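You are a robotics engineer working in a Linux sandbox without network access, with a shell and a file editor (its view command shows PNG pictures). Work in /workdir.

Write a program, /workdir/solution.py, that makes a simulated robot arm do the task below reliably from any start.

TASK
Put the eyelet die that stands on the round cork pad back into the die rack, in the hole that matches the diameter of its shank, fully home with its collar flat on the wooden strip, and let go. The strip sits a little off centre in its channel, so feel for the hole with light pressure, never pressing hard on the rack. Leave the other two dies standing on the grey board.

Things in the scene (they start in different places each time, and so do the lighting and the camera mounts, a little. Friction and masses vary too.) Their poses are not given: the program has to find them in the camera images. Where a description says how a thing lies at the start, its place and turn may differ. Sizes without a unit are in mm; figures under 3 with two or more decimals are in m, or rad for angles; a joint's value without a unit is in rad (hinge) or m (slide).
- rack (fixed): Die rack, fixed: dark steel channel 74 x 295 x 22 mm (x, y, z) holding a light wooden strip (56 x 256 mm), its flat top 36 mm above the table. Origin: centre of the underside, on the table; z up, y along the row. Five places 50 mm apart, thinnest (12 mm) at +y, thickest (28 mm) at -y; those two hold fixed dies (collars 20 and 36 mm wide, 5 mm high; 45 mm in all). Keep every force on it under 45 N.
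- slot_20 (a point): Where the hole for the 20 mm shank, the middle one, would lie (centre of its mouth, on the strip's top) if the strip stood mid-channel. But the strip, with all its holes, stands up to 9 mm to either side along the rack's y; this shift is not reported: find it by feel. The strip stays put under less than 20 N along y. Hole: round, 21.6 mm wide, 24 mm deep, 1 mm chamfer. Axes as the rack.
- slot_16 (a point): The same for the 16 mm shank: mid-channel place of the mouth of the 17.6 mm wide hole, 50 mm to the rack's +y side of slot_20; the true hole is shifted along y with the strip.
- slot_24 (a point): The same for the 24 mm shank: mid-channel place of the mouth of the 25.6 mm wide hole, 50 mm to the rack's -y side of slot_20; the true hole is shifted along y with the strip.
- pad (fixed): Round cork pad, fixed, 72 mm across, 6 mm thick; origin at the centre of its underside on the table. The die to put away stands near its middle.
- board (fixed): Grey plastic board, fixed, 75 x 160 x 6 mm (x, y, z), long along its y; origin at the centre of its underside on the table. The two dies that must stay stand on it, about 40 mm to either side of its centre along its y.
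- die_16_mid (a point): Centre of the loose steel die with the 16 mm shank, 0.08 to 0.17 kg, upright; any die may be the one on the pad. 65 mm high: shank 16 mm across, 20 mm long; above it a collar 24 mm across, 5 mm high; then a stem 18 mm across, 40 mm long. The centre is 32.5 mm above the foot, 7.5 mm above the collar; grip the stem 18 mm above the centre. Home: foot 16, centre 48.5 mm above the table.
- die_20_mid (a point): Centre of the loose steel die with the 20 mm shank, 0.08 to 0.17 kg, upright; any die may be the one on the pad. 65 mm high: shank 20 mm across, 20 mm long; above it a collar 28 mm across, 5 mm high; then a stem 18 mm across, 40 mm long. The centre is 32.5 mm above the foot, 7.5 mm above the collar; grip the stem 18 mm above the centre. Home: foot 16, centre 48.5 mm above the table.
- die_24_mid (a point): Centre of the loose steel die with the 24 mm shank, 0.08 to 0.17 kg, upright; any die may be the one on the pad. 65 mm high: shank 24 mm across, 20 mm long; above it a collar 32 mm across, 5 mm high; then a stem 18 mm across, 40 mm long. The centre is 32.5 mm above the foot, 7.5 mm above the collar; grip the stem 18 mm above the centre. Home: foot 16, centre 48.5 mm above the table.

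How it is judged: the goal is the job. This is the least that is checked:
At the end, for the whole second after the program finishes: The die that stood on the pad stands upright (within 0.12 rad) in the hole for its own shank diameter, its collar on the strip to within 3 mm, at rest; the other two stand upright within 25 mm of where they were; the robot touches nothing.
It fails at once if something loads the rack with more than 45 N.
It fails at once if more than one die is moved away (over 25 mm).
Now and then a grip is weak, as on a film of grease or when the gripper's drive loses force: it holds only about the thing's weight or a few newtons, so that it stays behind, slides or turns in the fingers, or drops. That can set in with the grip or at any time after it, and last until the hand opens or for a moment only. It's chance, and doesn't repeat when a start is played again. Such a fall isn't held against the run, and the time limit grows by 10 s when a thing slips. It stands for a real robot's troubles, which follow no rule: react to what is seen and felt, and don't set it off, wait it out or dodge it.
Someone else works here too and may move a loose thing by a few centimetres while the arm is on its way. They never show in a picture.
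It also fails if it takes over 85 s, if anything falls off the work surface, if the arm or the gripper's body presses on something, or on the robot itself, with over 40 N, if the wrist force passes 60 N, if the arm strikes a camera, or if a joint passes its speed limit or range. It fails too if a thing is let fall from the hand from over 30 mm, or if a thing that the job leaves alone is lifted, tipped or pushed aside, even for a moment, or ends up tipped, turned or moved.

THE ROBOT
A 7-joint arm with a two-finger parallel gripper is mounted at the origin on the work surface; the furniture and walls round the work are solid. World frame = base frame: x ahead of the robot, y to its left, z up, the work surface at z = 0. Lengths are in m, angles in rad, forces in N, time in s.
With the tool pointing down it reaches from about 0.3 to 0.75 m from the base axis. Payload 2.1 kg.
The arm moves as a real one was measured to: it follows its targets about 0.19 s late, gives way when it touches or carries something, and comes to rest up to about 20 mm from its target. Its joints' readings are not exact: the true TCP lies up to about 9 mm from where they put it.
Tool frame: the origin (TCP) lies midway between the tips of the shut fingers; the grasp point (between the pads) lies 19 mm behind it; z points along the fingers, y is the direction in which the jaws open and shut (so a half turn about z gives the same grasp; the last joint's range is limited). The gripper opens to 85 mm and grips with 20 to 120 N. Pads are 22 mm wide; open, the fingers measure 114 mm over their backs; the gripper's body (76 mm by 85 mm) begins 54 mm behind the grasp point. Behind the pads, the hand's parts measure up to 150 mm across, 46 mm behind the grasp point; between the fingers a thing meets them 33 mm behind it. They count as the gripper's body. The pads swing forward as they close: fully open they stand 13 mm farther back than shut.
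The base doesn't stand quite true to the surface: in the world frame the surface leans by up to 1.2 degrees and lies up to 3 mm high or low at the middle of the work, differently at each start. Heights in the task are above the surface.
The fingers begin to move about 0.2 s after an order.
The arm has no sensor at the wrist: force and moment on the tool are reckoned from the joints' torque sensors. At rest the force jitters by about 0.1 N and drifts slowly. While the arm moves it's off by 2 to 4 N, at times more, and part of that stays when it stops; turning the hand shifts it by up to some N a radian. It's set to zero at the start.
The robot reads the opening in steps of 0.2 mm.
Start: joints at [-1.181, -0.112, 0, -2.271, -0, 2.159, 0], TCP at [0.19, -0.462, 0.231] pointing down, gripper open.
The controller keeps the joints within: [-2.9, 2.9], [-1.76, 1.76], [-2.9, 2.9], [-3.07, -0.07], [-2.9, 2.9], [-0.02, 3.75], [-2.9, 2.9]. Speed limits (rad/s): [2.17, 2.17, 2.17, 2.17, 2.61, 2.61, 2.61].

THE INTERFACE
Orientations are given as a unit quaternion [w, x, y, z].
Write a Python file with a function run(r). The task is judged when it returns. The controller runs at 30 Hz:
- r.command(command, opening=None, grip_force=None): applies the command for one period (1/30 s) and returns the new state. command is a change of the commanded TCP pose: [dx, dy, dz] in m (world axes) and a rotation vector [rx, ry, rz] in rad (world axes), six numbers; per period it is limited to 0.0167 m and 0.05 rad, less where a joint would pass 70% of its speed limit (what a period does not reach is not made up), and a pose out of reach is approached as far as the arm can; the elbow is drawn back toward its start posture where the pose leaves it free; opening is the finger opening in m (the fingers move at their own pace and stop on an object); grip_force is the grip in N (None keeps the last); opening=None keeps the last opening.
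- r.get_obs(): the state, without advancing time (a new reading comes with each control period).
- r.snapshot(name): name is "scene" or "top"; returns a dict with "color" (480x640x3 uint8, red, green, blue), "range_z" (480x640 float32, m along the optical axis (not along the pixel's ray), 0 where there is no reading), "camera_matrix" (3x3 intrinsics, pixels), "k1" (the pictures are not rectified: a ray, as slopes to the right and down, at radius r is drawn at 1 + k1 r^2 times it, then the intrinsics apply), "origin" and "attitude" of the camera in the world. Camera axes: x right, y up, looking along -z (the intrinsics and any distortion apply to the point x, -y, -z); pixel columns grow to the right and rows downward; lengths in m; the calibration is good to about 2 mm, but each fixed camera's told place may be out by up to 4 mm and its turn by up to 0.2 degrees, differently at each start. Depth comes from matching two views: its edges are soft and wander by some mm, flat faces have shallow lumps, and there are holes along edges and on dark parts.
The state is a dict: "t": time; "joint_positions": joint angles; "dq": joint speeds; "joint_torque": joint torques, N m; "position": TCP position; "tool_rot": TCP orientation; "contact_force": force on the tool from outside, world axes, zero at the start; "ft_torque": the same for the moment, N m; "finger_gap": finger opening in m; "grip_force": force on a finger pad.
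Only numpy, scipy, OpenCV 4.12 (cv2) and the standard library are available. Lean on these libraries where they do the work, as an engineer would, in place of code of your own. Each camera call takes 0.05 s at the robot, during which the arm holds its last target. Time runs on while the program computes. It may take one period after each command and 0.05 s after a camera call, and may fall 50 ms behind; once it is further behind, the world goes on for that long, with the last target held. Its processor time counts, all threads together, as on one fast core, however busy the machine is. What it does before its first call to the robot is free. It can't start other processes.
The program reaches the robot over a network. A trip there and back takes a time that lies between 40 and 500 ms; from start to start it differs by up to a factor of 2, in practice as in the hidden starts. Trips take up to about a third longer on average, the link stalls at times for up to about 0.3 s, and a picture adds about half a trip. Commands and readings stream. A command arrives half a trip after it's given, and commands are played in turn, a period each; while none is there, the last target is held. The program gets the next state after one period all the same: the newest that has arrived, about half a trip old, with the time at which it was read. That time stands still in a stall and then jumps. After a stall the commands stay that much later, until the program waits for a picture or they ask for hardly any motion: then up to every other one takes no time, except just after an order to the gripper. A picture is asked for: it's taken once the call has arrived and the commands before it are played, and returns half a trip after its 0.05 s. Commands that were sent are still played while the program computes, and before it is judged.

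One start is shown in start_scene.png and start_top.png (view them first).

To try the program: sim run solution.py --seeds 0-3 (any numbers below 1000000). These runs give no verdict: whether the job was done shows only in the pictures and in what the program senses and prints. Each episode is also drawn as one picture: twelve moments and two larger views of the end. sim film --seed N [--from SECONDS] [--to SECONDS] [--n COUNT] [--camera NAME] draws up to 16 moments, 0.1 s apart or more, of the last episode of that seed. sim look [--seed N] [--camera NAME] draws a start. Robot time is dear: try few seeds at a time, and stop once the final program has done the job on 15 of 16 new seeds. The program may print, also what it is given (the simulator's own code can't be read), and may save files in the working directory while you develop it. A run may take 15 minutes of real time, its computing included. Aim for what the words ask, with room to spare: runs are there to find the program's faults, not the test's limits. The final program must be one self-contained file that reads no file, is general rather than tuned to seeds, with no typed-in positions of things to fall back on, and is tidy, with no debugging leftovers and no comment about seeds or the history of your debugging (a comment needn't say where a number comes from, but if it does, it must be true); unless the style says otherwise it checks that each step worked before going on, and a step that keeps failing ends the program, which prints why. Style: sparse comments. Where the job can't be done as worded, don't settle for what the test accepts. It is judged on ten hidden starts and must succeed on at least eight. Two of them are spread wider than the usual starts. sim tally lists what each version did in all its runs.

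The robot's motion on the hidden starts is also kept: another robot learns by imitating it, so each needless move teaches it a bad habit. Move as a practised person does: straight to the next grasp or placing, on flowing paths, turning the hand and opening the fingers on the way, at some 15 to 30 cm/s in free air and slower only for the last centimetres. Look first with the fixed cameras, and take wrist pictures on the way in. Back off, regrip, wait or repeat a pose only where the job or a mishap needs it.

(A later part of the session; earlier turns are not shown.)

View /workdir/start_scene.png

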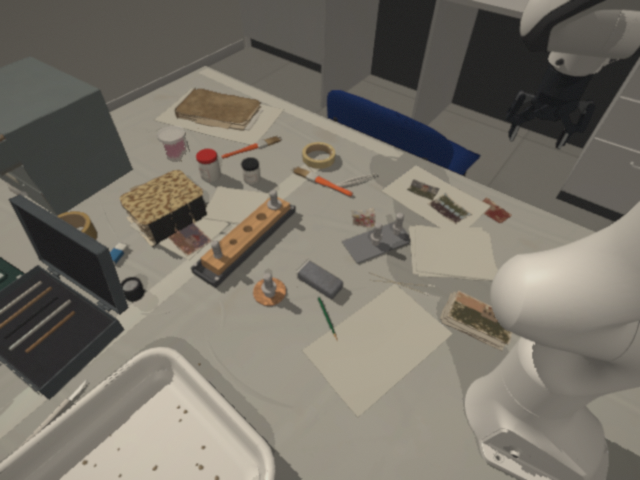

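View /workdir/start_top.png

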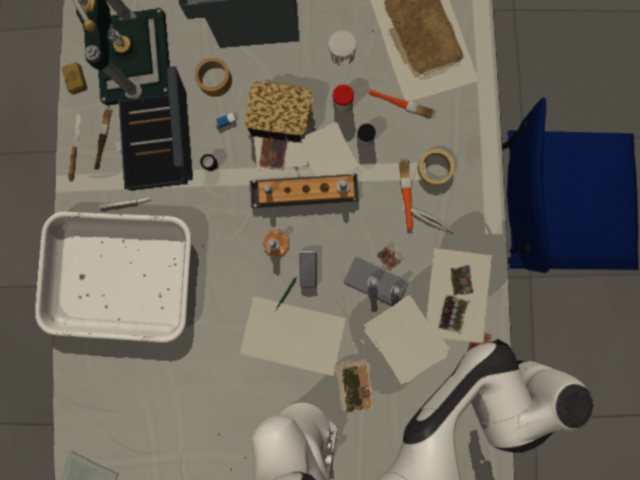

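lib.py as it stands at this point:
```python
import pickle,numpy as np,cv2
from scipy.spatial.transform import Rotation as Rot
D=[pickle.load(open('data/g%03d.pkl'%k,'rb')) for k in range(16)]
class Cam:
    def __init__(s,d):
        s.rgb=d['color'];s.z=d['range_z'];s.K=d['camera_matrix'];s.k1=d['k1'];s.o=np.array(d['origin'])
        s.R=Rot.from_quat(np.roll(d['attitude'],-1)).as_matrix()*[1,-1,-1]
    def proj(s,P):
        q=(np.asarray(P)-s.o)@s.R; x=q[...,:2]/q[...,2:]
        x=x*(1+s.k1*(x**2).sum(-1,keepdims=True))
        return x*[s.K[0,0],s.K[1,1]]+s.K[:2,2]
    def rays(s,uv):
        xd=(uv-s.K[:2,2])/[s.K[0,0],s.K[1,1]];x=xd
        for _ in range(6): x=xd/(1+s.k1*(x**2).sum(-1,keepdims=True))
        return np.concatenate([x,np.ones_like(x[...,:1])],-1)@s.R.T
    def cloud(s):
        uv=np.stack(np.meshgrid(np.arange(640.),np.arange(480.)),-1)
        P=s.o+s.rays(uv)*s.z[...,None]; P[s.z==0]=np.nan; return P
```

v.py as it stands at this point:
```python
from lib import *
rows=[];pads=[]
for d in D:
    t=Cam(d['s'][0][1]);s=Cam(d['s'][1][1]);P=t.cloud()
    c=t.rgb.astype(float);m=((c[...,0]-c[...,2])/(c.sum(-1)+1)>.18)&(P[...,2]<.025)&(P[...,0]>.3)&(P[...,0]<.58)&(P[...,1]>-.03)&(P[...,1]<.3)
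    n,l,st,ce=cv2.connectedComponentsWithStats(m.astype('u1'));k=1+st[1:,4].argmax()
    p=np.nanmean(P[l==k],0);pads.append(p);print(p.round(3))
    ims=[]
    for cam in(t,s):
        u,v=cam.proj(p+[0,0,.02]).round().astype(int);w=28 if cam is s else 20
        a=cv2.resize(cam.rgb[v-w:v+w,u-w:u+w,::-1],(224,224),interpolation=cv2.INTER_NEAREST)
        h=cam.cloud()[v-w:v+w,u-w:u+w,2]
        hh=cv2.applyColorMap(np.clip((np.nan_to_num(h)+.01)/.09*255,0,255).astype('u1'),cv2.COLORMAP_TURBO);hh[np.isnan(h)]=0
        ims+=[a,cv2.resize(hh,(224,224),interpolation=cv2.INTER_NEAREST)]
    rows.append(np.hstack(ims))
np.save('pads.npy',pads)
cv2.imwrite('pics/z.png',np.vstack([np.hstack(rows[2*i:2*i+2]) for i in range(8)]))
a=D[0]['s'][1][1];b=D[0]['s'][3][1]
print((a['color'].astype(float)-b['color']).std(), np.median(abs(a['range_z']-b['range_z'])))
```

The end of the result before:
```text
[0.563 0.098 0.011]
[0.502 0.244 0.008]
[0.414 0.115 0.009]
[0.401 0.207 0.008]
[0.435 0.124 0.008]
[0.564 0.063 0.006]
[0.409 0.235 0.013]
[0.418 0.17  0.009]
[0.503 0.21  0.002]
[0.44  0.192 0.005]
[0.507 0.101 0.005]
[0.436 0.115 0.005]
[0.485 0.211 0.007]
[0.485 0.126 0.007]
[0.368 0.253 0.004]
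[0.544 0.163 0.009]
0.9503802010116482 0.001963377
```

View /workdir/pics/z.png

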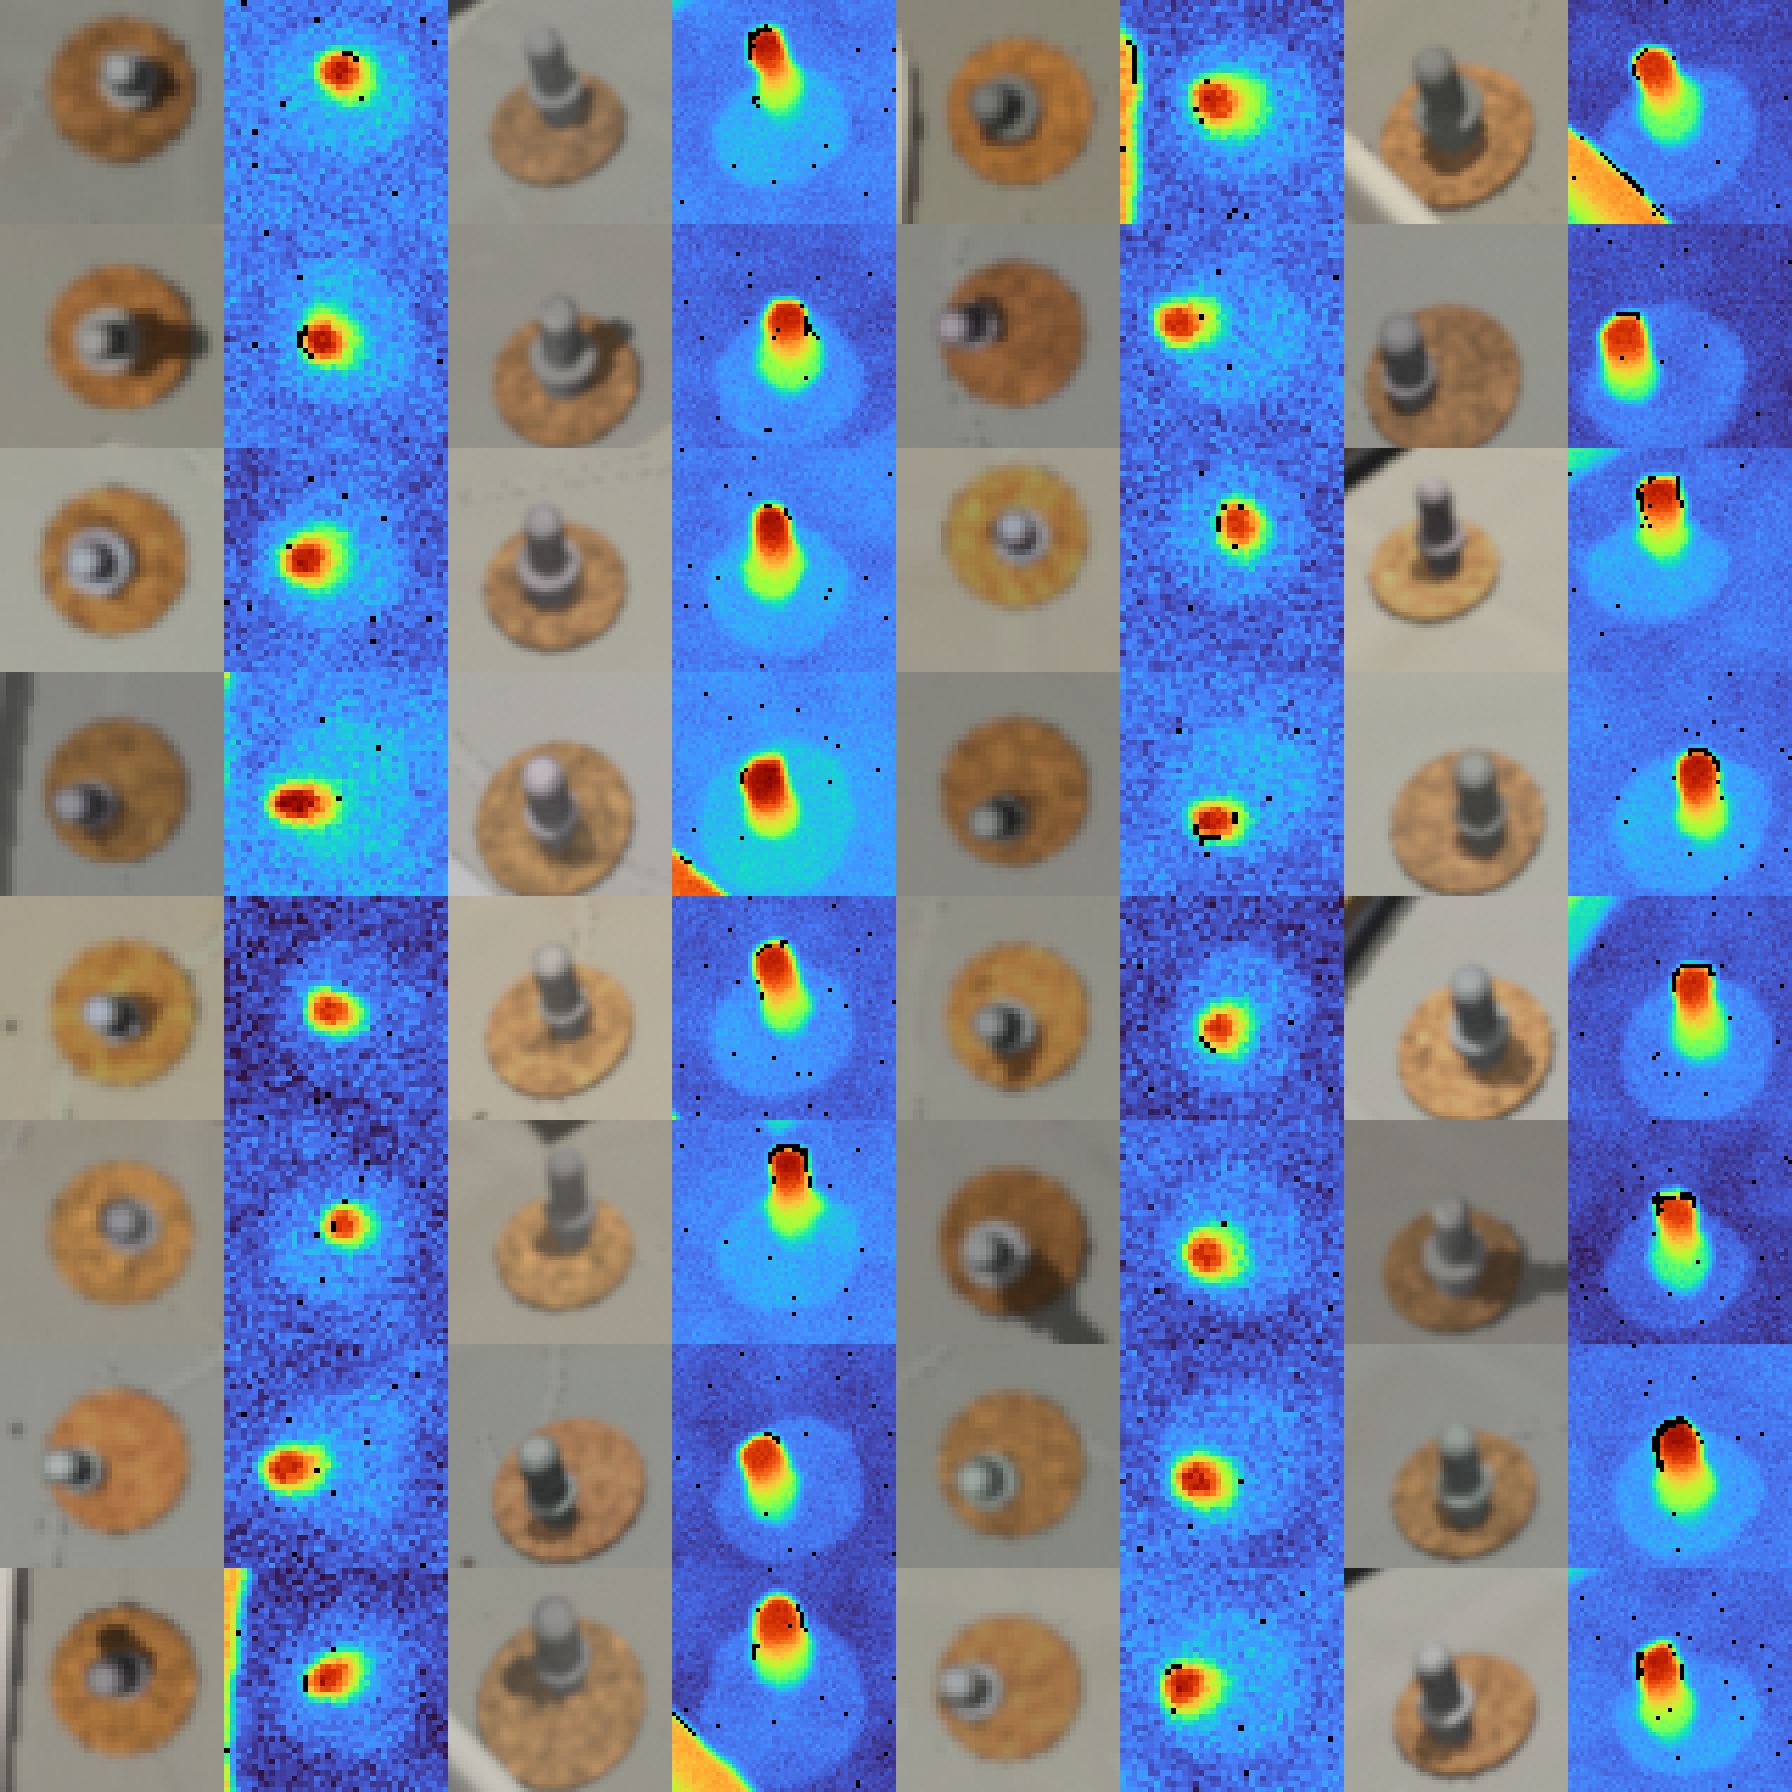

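```bash
cd /workdir; cat >> lib.py <<'E'
def hcol(h,lo=-.01,hi=.08):
    hh=cv2.applyColorMap(np.clip((np.nan_to_num(h)-lo)/(hi-lo)*255,0,255).astype('u1'),cv2.COLORMAP_TURBO);hh[np.isnan(h)]=0;return hh
def up(a,k): return cv2.resize(a,None,fx=k,fy=k,interpolation=cv2.INTER_NEAREST)
E
cat > v.py <<'E'
from lib import *
rows=[]
for i in (0,2,6,14):
    d=D[i]
    t=Cam(d['s'][0][1]);s=Cam(d['s'][1][1]);P=t.cloud()
    c=t.rgb.astype(float);m=((c[...,0]-c[...,2])/(c.sum(-1)+1)>.15)&(P[...,2]>.022)&(P[...,2]<.048)&(P[...,0]>.45)&(P[...,0]<.75)&(abs(P[...,1])<.3)
    n,l,st,ce=cv2.connectedComponentsWithStats(m.astype('u1'));k=1+st[1:,4].argmax()
    p=np.nanmean(P[l==k],0);print(p)
    ims=[]
    for cam in(t,s):
        u,v=cam.proj(p).round().astype(int);w=60 if cam is t else 65;sl=np.s_[v-55:v+55,u-w:u+w]
        ims+=[up(cam.rgb[sl][...,::-1],4),up(hcol(cam.cloud()[sl][...,2]),4)]
    rows.append(np.hstack(ims))
cv2.imwrite('pics/z.png',np.vstack(rows))
E
python3 v.py
```

View /workdir/pics/z.png

```text
[ 0.69526611 -0.01682878  0.03686313]
[0.70264653 0.01288765 0.03573806]
[0.57199748 0.01832396 0.03681426]
[0.56488234 0.06822479 0.03481375]
```

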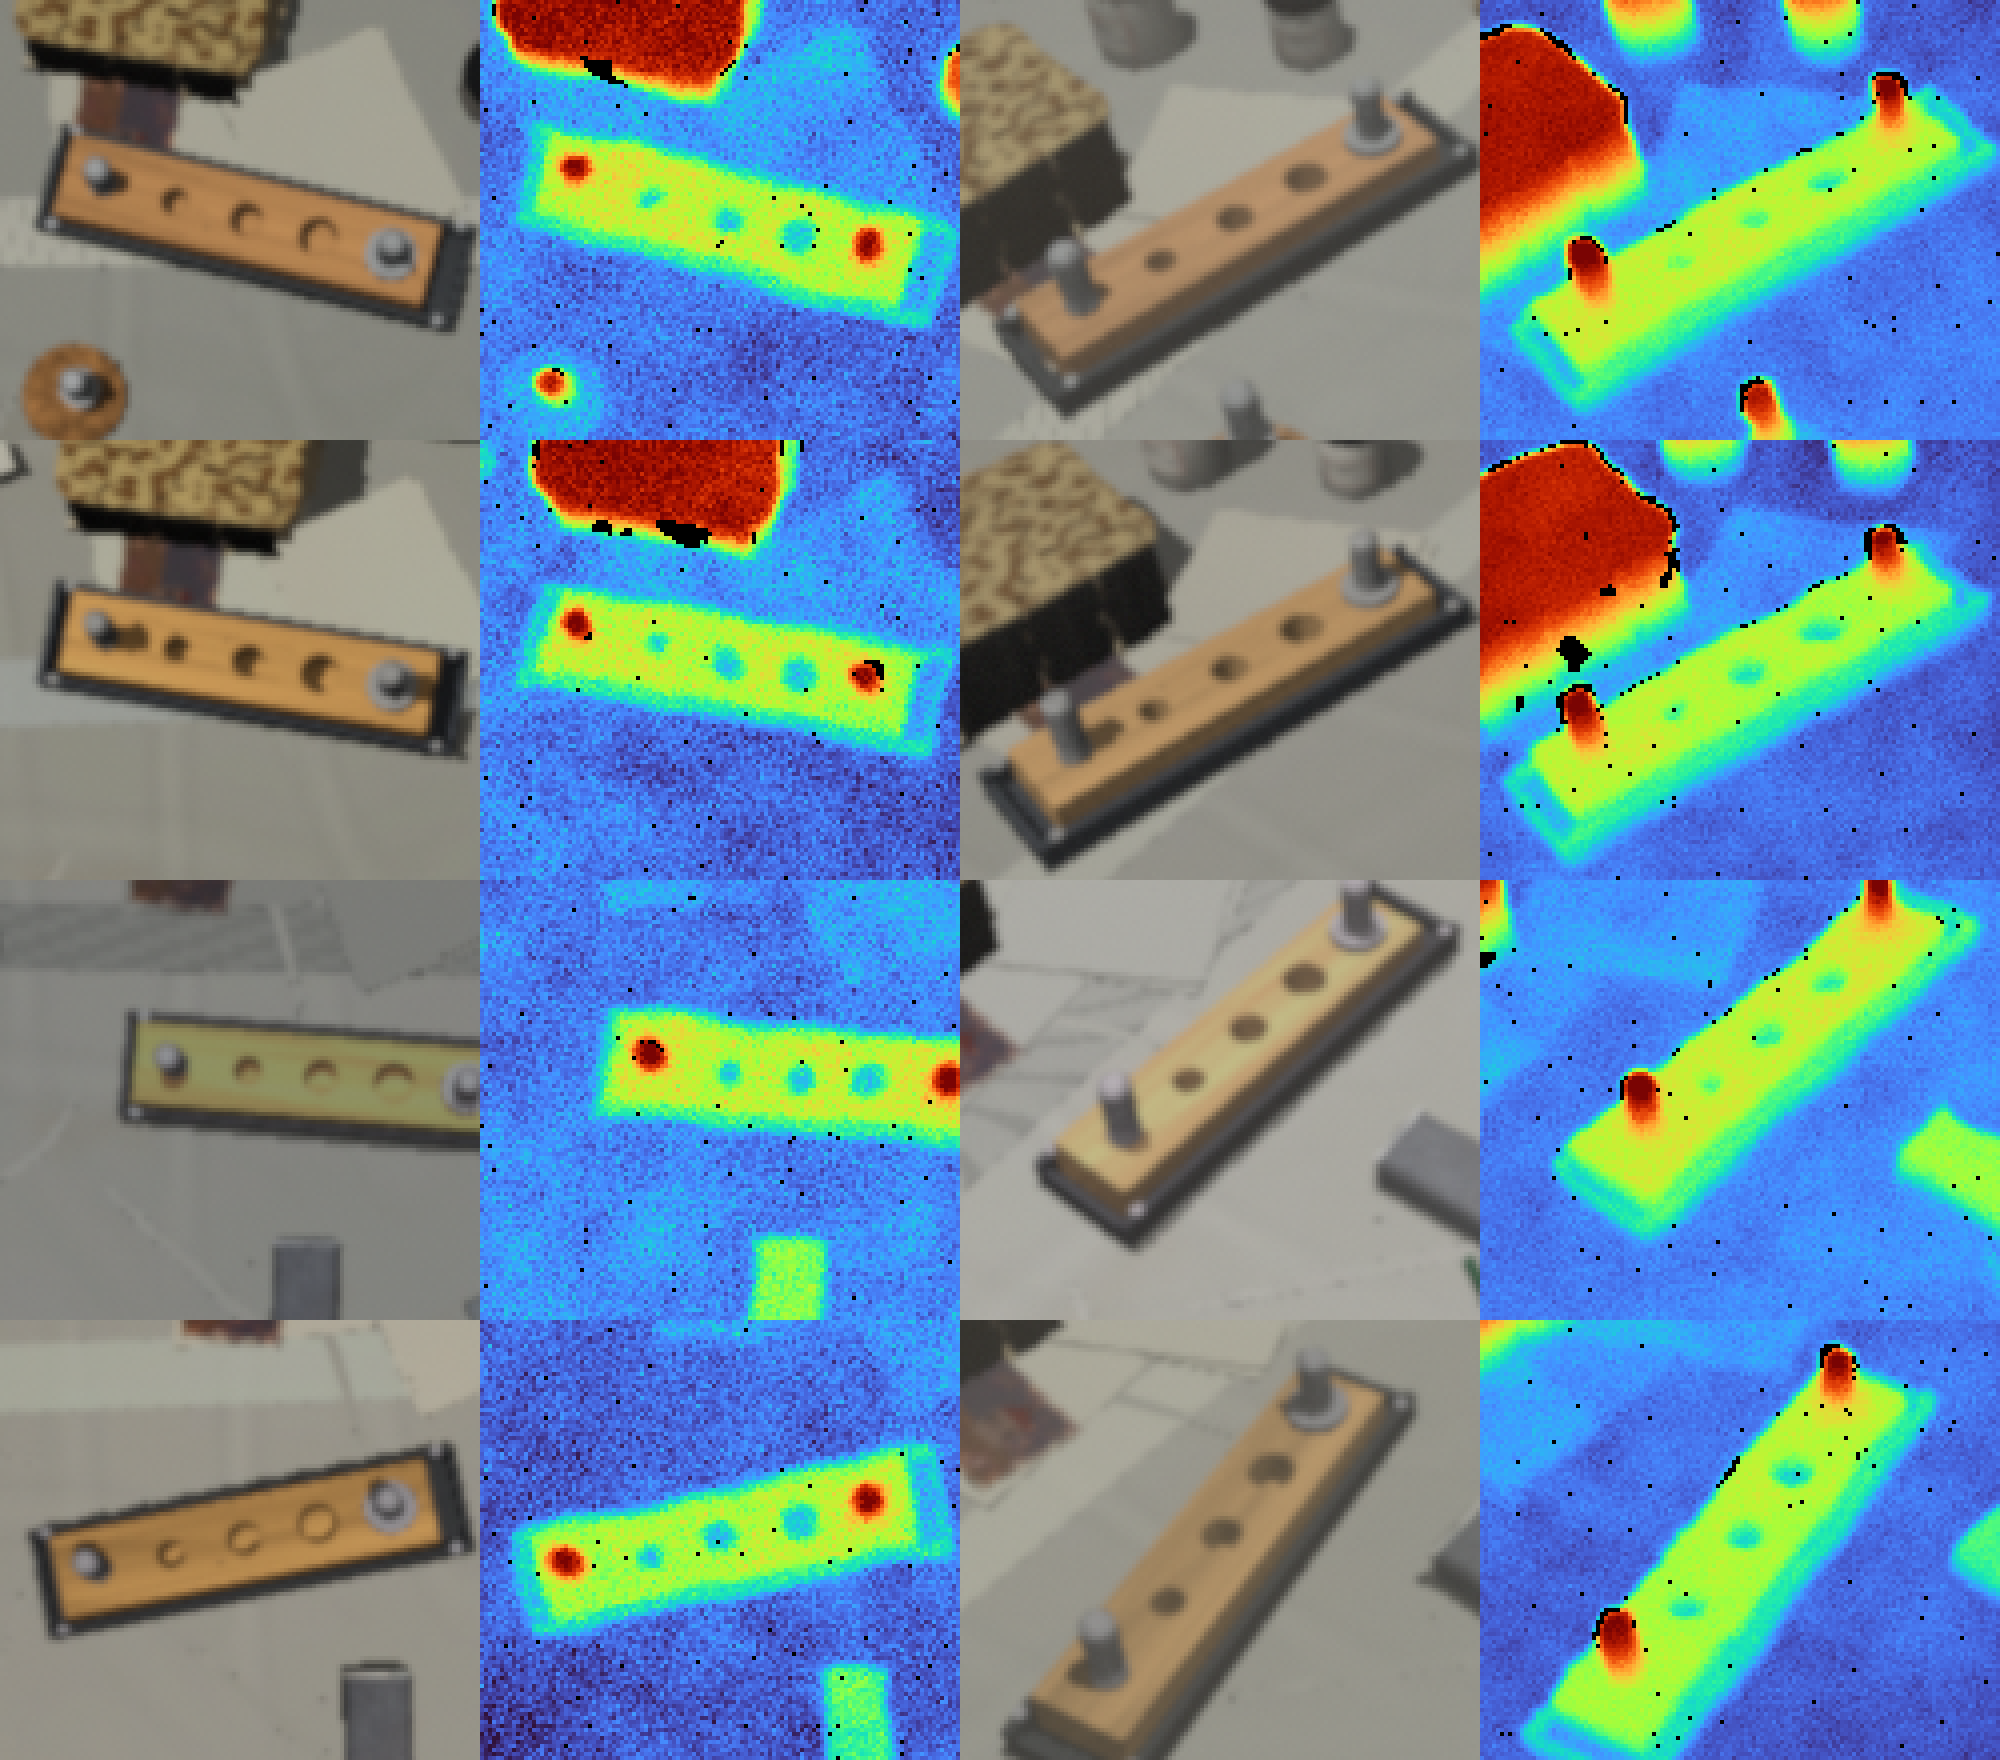

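```bash
cd /workdir; cat > percep.py <<'E'
"""Put the eyelet die from the cork pad into its hole in the die rack."""
import cv2
import numpy as np
from scipy.optimize import least_squares
from scipy.spatial.transform import Rotation

UP = np.array([0.0, 0.0, 1.0])
PAD_RADIUS, PAD_TOP = 0.036, 0.006
STRIP_SIZE, STRIP_TOP = (0.056, 0.256), 0.036
HOLE_PLACES = {0.016: 0.05, 0.020: 0.0, 0.024: -0.05}
HOLE_DEPTH, HOLE_PLAY = 0.024, 0.0016
SHANK_TOP, COLLAR_TOP, DIE_TOP, STEM = 0.020, 0.025, 0.065, 0.018
BLUR = 0.85


class Failure(Exception):
    pass


class Picture:
    def __init__(self, shot):
        self.color = shot["color"].astype(np.float32)
        self.depth = shot["range_z"]
        self.origin = np.asarray(shot["origin"], float)
        self.axes = Rotation.from_quat(np.roll(shot["attitude"], -1)).as_matrix() * [1, -1, -1]
        self.matrix = np.asarray(shot["camera_matrix"], float)
        self.k1 = float(shot["k1"])

    def project(self, points):
        local = (np.asarray(points) - self.origin) @ self.axes
        slope = local[..., :2] / local[..., 2:]
        slope = slope * (1 + self.k1 * (slope ** 2).sum(-1, keepdims=True))
        return slope * np.diag(self.matrix)[:2] + self.matrix[:2, 2]

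    def rays(self, rows, cols):
        drawn = (np.stack([cols, rows], -1) - self.matrix[:2, 2]) / np.diag(self.matrix)[:2]
        slope = drawn
        for _ in range(4):
            slope = drawn / (1 + self.k1 * (slope ** 2).sum(-1, keepdims=True))
        return slope @ self.axes[:, :2].T + self.axes[:, 2]

    def patch(self, centre, half, step=1):
        """The pixels that show a box round centre."""
        signs = np.array(np.meshgrid([-1, 1], [-1, 1], [-1, 1])).reshape(3, -1).T
        corners = self.project(centre + signs * half)
        low = np.clip(corners.min(0), 0, [630, 470]).astype(int)
        high = np.clip(corners.max(0) + 1, low + 8, [640, 480]).astype(int)
        return Patch(self, np.s_[low[1]:high[1]:step, low[0]:high[0]:step], centre)


class Patch:
    def __init__(self, picture, window, centre):
        self.origin, self.window = picture.origin, window
        self.color = picture.color[window]
        self.rays = picture.rays(*np.mgrid[window])
        depth = picture.depth[window]
        self.points = self.origin + self.rays * np.where(depth > 0, depth, np.nan)[..., None]
        self.slope = self.rays[..., :2] / self.rays[..., 2:]
        self.pixel = np.linalg.norm(centre - self.origin) / picture.matrix[0, 0]
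        self.warmth = (self.color[..., 0] - self.color[..., 2]) / (self.color.sum(-1) + 1)

    def level(self, z):
        """Where each pixel's ray passes height z."""
        return self.origin[:2] + self.slope * (np.asarray(z)[..., None] - self.origin[2])

    def cover(self, inside):
        return np.clip(0.5 + inside / self.pixel, 0, 1)

    def disc(self, xy, z, radius):
        return self.cover(radius - length(self.level(z) - xy))

    def cylinder(self, xy, low, high, radius):
        nearest = self.origin[2] + dot(xy - self.origin[:2], self.slope) / dot(self.slope, self.slope)
        return self.disc(xy, np.clip(nearest, low, high), radius)

    def across(self, xy):
        """Each ray's sideways distance from the upright axis through xy."""
        to_axis = xy - self.origin[:2]
        return (to_axis[0] * self.slope[..., 1] - to_axis[1] * self.slope[..., 0]) / length(self.slope)


def dot(a, b):
    return a[..., 0] * b[..., 0] + a[..., 1] * b[..., 1]


def length(a):
    return np.hypot(a[..., 0], a[..., 1])


def heading(angle):
    return np.array([np.cos(angle), np.sin(angle)])


def blur(layers):
    return cv2.GaussianBlur(np.stack(layers, -1).astype(np.float32), (5, 5), BLUR).reshape(*layers[0].shape, -1)


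def misfit(basis, values):
    """What is left of values once the layers in basis have their best colours."""
    basis = basis.astype(float)
    gram = basis.T @ basis + 1e-3 * np.eye(basis.shape[1])
    return (values - basis @ np.linalg.solve(gram, basis.T @ values)).ravel()


class Table:
    """The work surface as one camera sees it."""

    def __init__(self, picture):
        points = picture.patch(np.array([0.5, 0.0, 0.0]), [0.25, 0.35, 0.0], step=4).points.reshape(-1, 3)
        points = points[(np.abs(points - [0.5, 0.0, 0.0]) < [0.25, 0.35, 0.025]).all(1)]
        design = np.c_[points[:, :2], np.ones(len(points))]
        keep = np.ones(len(points), bool)
        for band in (0.012, 0.008, 0.005, 0.004, 0.003, 0.003):
            self.plane = np.linalg.lstsq(design[keep], points[keep, 2], rcond=None)[0]
            keep = np.abs(design @ self.plane - points[:, 2]) < band
        self.normal = np.r_[-self.plane[:2], 1.0] / np.linalg.norm(np.r_[self.plane[:2], 1.0])

    def z(self, xy):
        return dot(xy, self.plane) + self.plane[2]

    def point(self, xy, height):
        return np.r_[xy[:2], self.z(xy) + height]

    def height(self, points):
        return points[..., 2] - self.z(points)


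def survey(top, table):
    """Rough places of the pad and of the strip, and the way its thin end points."""
    view = top.patch(np.array([0.5, 0.0, 0.0]), [0.36, 0.48, 0.0])
    height = cv2.medianBlur(np.nan_to_num(table.height(view.points)).astype(np.float32), 5)
    bench = np.median(view.warmth[np.abs(height) < 0.003])
    warm = view.warmth > bench + 0.075

    def outlines(mask, above):
        places = view.level(table.z(view.level(above)) + above)
        contours = cv2.findContours(mask.astype(np.uint8), cv2.RETR_EXTERNAL, cv2.CHAIN_APPROX_NONE)[0]
        return places, [places[c[:, 0, 1], c[:, 0, 0]].astype(np.float32) for c in contours if len(c) > 30]

    places, shapes = outlines(warm & (np.abs(height - STRIP_TOP) < 0.016), STRIP_TOP)
    boxes = [cv2.minAreaRect(shape) for shape in shapes]
    errors = [np.abs(np.sort(box[1]) - STRIP_SIZE).sum() for box in boxes]
    if min(errors, default=1) > 0.04:
        raise Failure("the rack is not to be seen")
    centre, size, turn = boxes[np.argmin(errors)]
    strip, angle = np.array(centre), np.radians(turn + 90 * (size[1] > size[0]))
    bare = [warm[length(places - strip - end * heading(angle)) < 0.02].mean() for end in (0.1, -0.1)]
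    angle += np.pi * (bare[1] > bare[0])

    radii = length(np.moveaxis(np.mgrid[-20:21, -20:21], 0, -1)) * view.pixel
    def share(mask, inner, outer):
        ring = ((radii >= inner) & (radii < outer)).astype(np.float32)
        return cv2.filter2D(mask.astype(np.float32), -1, ring / ring.sum())
    cork = warm & (height < 0.02)
    score = share(cork, 0.022, PAD_RADIUS - 0.001) - share(warm, PAD_RADIUS + 0.003, 0.048)
    score *= share(height > 0.045, 0, 0.045) > 0.01
    if score.max() < 0.45:
        raise Failure("no cork pad with a die on it is to be seen")
    pad = outlines(cork, PAD_TOP)[0][np.unravel_index(score.argmax(), score.shape)]
    return pad, strip, angle, score.max(), min(errors)


def fit_strip(picture, table, centre, angle):
    """Centre and direction of the row of holes, from their outlines."""
    view = picture.patch(table.point(centre, STRIP_TOP), [*(np.abs(heading(angle)) * 0.075 + 0.025), 0.0])
    z = table.z(view.level(table.z(centre) + STRIP_TOP)) + STRIP_TOP
    mouth, floor = view.level(z), view.level(z - HOLE_DEPTH)
    grey = view.color.mean(-1)

    def errors(pose, used):
        middle, row = centre + pose[:2] * 1e-3, heading(angle + pose[2] * 0.01)
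        holes, floors, shading = 0, [], 0
        for shank, place in HOLE_PLACES.items():
            xy, radius = middle + place * row, (shank + HOLE_PLAY) / 2
            hole = view.cover(radius + 0.0004 - length(mouth - xy))
            floors.append(hole * view.cover(radius - length(floor - xy)))
            holes, shading = holes + hole, shading + hole * view.across(xy) / radius
        along, side = dot(mouth - middle, row), dot(mouth - middle, row[::-1] * [1, -1])
        basis = blur([np.ones_like(grey), along * 20, side * 50, holes, shading, holes * along * 20] + floors)
        return misfit(basis[used], grey[used])

    def wood(middle):
        offset = mouth - middle
        return (np.abs(dot(offset, heading(angle))) < 0.07) & (np.abs(dot(offset, heading(angle + np.pi / 2))) < 0.02)

    spots = sum(view.cover(shank / 2 - length(mouth - centre - place * heading(angle)))
                for shank, place in HOLE_PLACES.items())
    # A first guess: slide the three holes over the picture to where they are darkest.
    dark = np.clip(cv2.morphologyEx(grey, cv2.MORPH_BLACKHAT, np.ones((15, 15))), 0, None)
    rows, cols = np.nonzero(spots > 0.5)
    shifts = [(i, j) for i in range(-6, 7) for j in range(-6, 7)]
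    inside = lambda i, j: (np.clip(rows + i, 0, grey.shape[0] - 1), np.clip(cols + j, 0, grey.shape[1] - 1))
    best = max(shifts, key=lambda s: (dark * (view.warmth > 0.1))[inside(*s)].sum())
    pose = np.r_[(mouth[inside(*best)] - mouth[rows, cols]).mean(0) * 1e3, 0.0]
    fit = least_squares(errors, pose, args=(wood(centre + pose[:2] * 1e-3),), diff_step=None, jac=lambda p, u: jacobian(errors, p, u), max_nfev=10, xtol=1e-3)
    return centre + fit.x[:2] * 1e-3, angle + fit.x[2] * 0.01, np.sqrt(np.mean(fit.fun ** 2)), fit.x - pose


def jacobian(errors, x, *args):
    base = errors(x, *args)
    return np.stack([(errors(x + step, *args) - base) / 0.1 for step in 0.1 * np.eye(len(x))], -1)
E
cat > v.py <<'E'
from lib import D,up
from percep import *
import time
ims=[]
for i,d in enumerate(D):
    t0=time.process_time()
    t=Picture(d['s'][0][1]);s=Picture(d['s'][1][1]);T=Table(t);S=Table(s)
    pad,strip,ang,sc,er=survey(t,T);t1=time.process_time()
    c,a,res,dx=fit_strip(s,S,strip,ang)
    print(i,(T.plane*1e3).round(1),((S.plane-T.plane)*1e3).round(1),round((S.z(pad)-T.z(pad))*1e3,1),pad.round(3),strip.round(3),np.degrees([ang,a-ang]).round(1),((c-strip)*1e3).round(1),'%.2f %.3f %.1f'%(sc,er,res),dx.round(1),'%.2f %.2f'%(t1-t0,time.process_time()-t1))
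    u,v=s.project(S.point(c,.036)).round().astype(int)
    im=up(s.color[v-35:v+35,u-40:u+40,::-1].astype('u1'),6).copy()
    for sh,pl in HOLE_PLACES.items():
        for an in np.arange(0,6.28,.3):
            q=(s.project(S.point(c+pl*heading(a)+(sh/2+.0012)*heading(an),.036))-[u-40,v-35]+.5)*6
            cv2.circle(im,tuple(int(x) for x in q),1,(0,255,0),-1)
    ims.append(im)
cv2.imwrite('pics/z.png',np.vstack([np.hstack(ims[4*i:4*i+4]) for i in range(4)]))
E
OMP_NUM_THREADS=1 python3 v.py
```

View /workdir/pics/z.png

```text
0 [-5.6  8.   6.4] [-1.5  4.1  1.2] 0.7 [0.58  0.098] [ 0.697 -0.021] [75.9 -0.1] [-8.8 -1.3] 1.00 0.016 2.5 [-0.5  0.1 -0.1] 0.10 0.07
1 [-21.1  -2.8  11.9] [ 3.5  1.6 -4.6] -2.4 [0.504 0.248] [ 0.632 -0.028] [102.8  -0.2] [ 4.6 -2.8] 0.96 0.008 4.8 [ 0.6 -1.8 -0.3] 0.08 0.06
2 [-0.6 14.5  2.2] [ 1.9  0.4 -2.4] -1.6 [0.413 0.12 ] [0.703 0.009] [78.2 -0.1] [-7.6  4.5] 1.00 0.013 5.1 [-0.5 -2.4 -0.2] 0.07 0.07
3 [17.1  1.7 -4. ] [ 3.2 -0.9 -7. ] -5.9 [0.402 0.212] [0.586 0.014] [92.3  0.2] [2.7 4.9] 0.85 0.006 4.6 [ 1.3 -0.1  0.3] 0.07 0.06
4 [-15.8  -5.8   9.2] [ 0.6 -1.3  3.8] 3.9 [0.434 0.13 ] [0.598 0.107] [77.8  0.4] [1.7 0.8] 0.95 0.005 2.9 [ 0.  -0.5  0.7] 0.09 0.10
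5 [-5.9 16.8  3.7] [ 2.4 -3.2 -0.2] 1.0 [0.581 0.062] [0.693 0.021] [83.7  0.1] [5.  2.5] 1.00 0.006 4.1 [ 1.3 -0.3  0.2] 0.07 0.07
6 [-14.7  -0.6  13.9] [-1.   0.8  0.1] -0.1 [0.406 0.239] [ 0.59  -0.034] [86.5  0. ] [2.2 3. ] 0.88 0.005 3.0 [-1.6  0.4  0.1] 0.07 0.07
7 [11.7 15.5 -4.5] [-3.7 -0.5  2.1] 0.5 [0.415 0.174] [0.671 0.095] [82.2 -0.5] [-4.1 -0.3] 0.95 0.006 3.6 [-0.1 -0.9 -0.8] 0.07 0.09
8 [-10.4  -2.4   2.9] [ 3.6 -3.5  2.6] 3.7 [0.504 0.213] [0.676 0.029] [98.1  0.2] [4.4 1.3] 1.00 0.008 2.8 [-1.7  0.5  0.4] 0.09 0.07
9 [-15.5  -9.    6.8] [ 1.6  2.4 -0.1] 1.1 [0.439 0.194] [0.567 0.087] [97.7 -0. ] [-7.9  1.6] 1.00 0.010 4.1 [-0.8 -0.1 -0.1] 0.07 0.08
10 [-16.5   7.3   7.8] [ 2.5 -3.   3.9] 4.8 [0.51 0.1 ] [ 0.575 -0.099] [79.9 -0.2] [-1.8  1.9] 1.00 0.007 2.7 [ 0.4 -0.7 -0.3] 0.08 0.07
11 [ -0.  -11.6   1.4] [ 3.7  0.5 -4.9] -3.2 [0.433 0.119] [ 0.545 -0.106] [76.4  0.5] [1.9 2. ] 0.95 0.007 5.9 [-1.8 -1.1  0.9] 0.07 0.08
12 [14.3 -9.6 -4.5] [-1.4 -3.3 -0.9] -2.3 [0.482 0.216] [0.594 0.02 ] [80.7  0. ] [-0.4 -2.9] 0.85 0.008 4.2 [-0.5  0.6  0.1] 0.06 0.05
13 [-11.7   2.7   7.2] [-1.   0.6  2.5] 2.1 [0.482 0.133] [ 0.689 -0.039] [83.   0.3] [-3.9  1.2] 0.89 0.007 3.1 [0.4 0.1 0.5] 0.07 0.07
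14 [ 2.8 -9.9 -0. ] [ 6.3  1.9 -3.6] -0.7 [0.368 0.255] [0.565 0.066] [ 1.004e+02 -1.000e-01] [ 2.3 -0. ] 1.00 0.011 2.9 [-1.3  0.7 -0.1] 0.07 0.11
15 [-0.5 15.8  2.3] [ 1.7  0.2 -2.8] -1.8 [0.543 0.17 ] [0.667 0.041] [76.9 -0.1] [-2.3 -2.6] 0.85 0.006 3.6 [-0.5 -1.2 -0.1] 0.08 0.07
```

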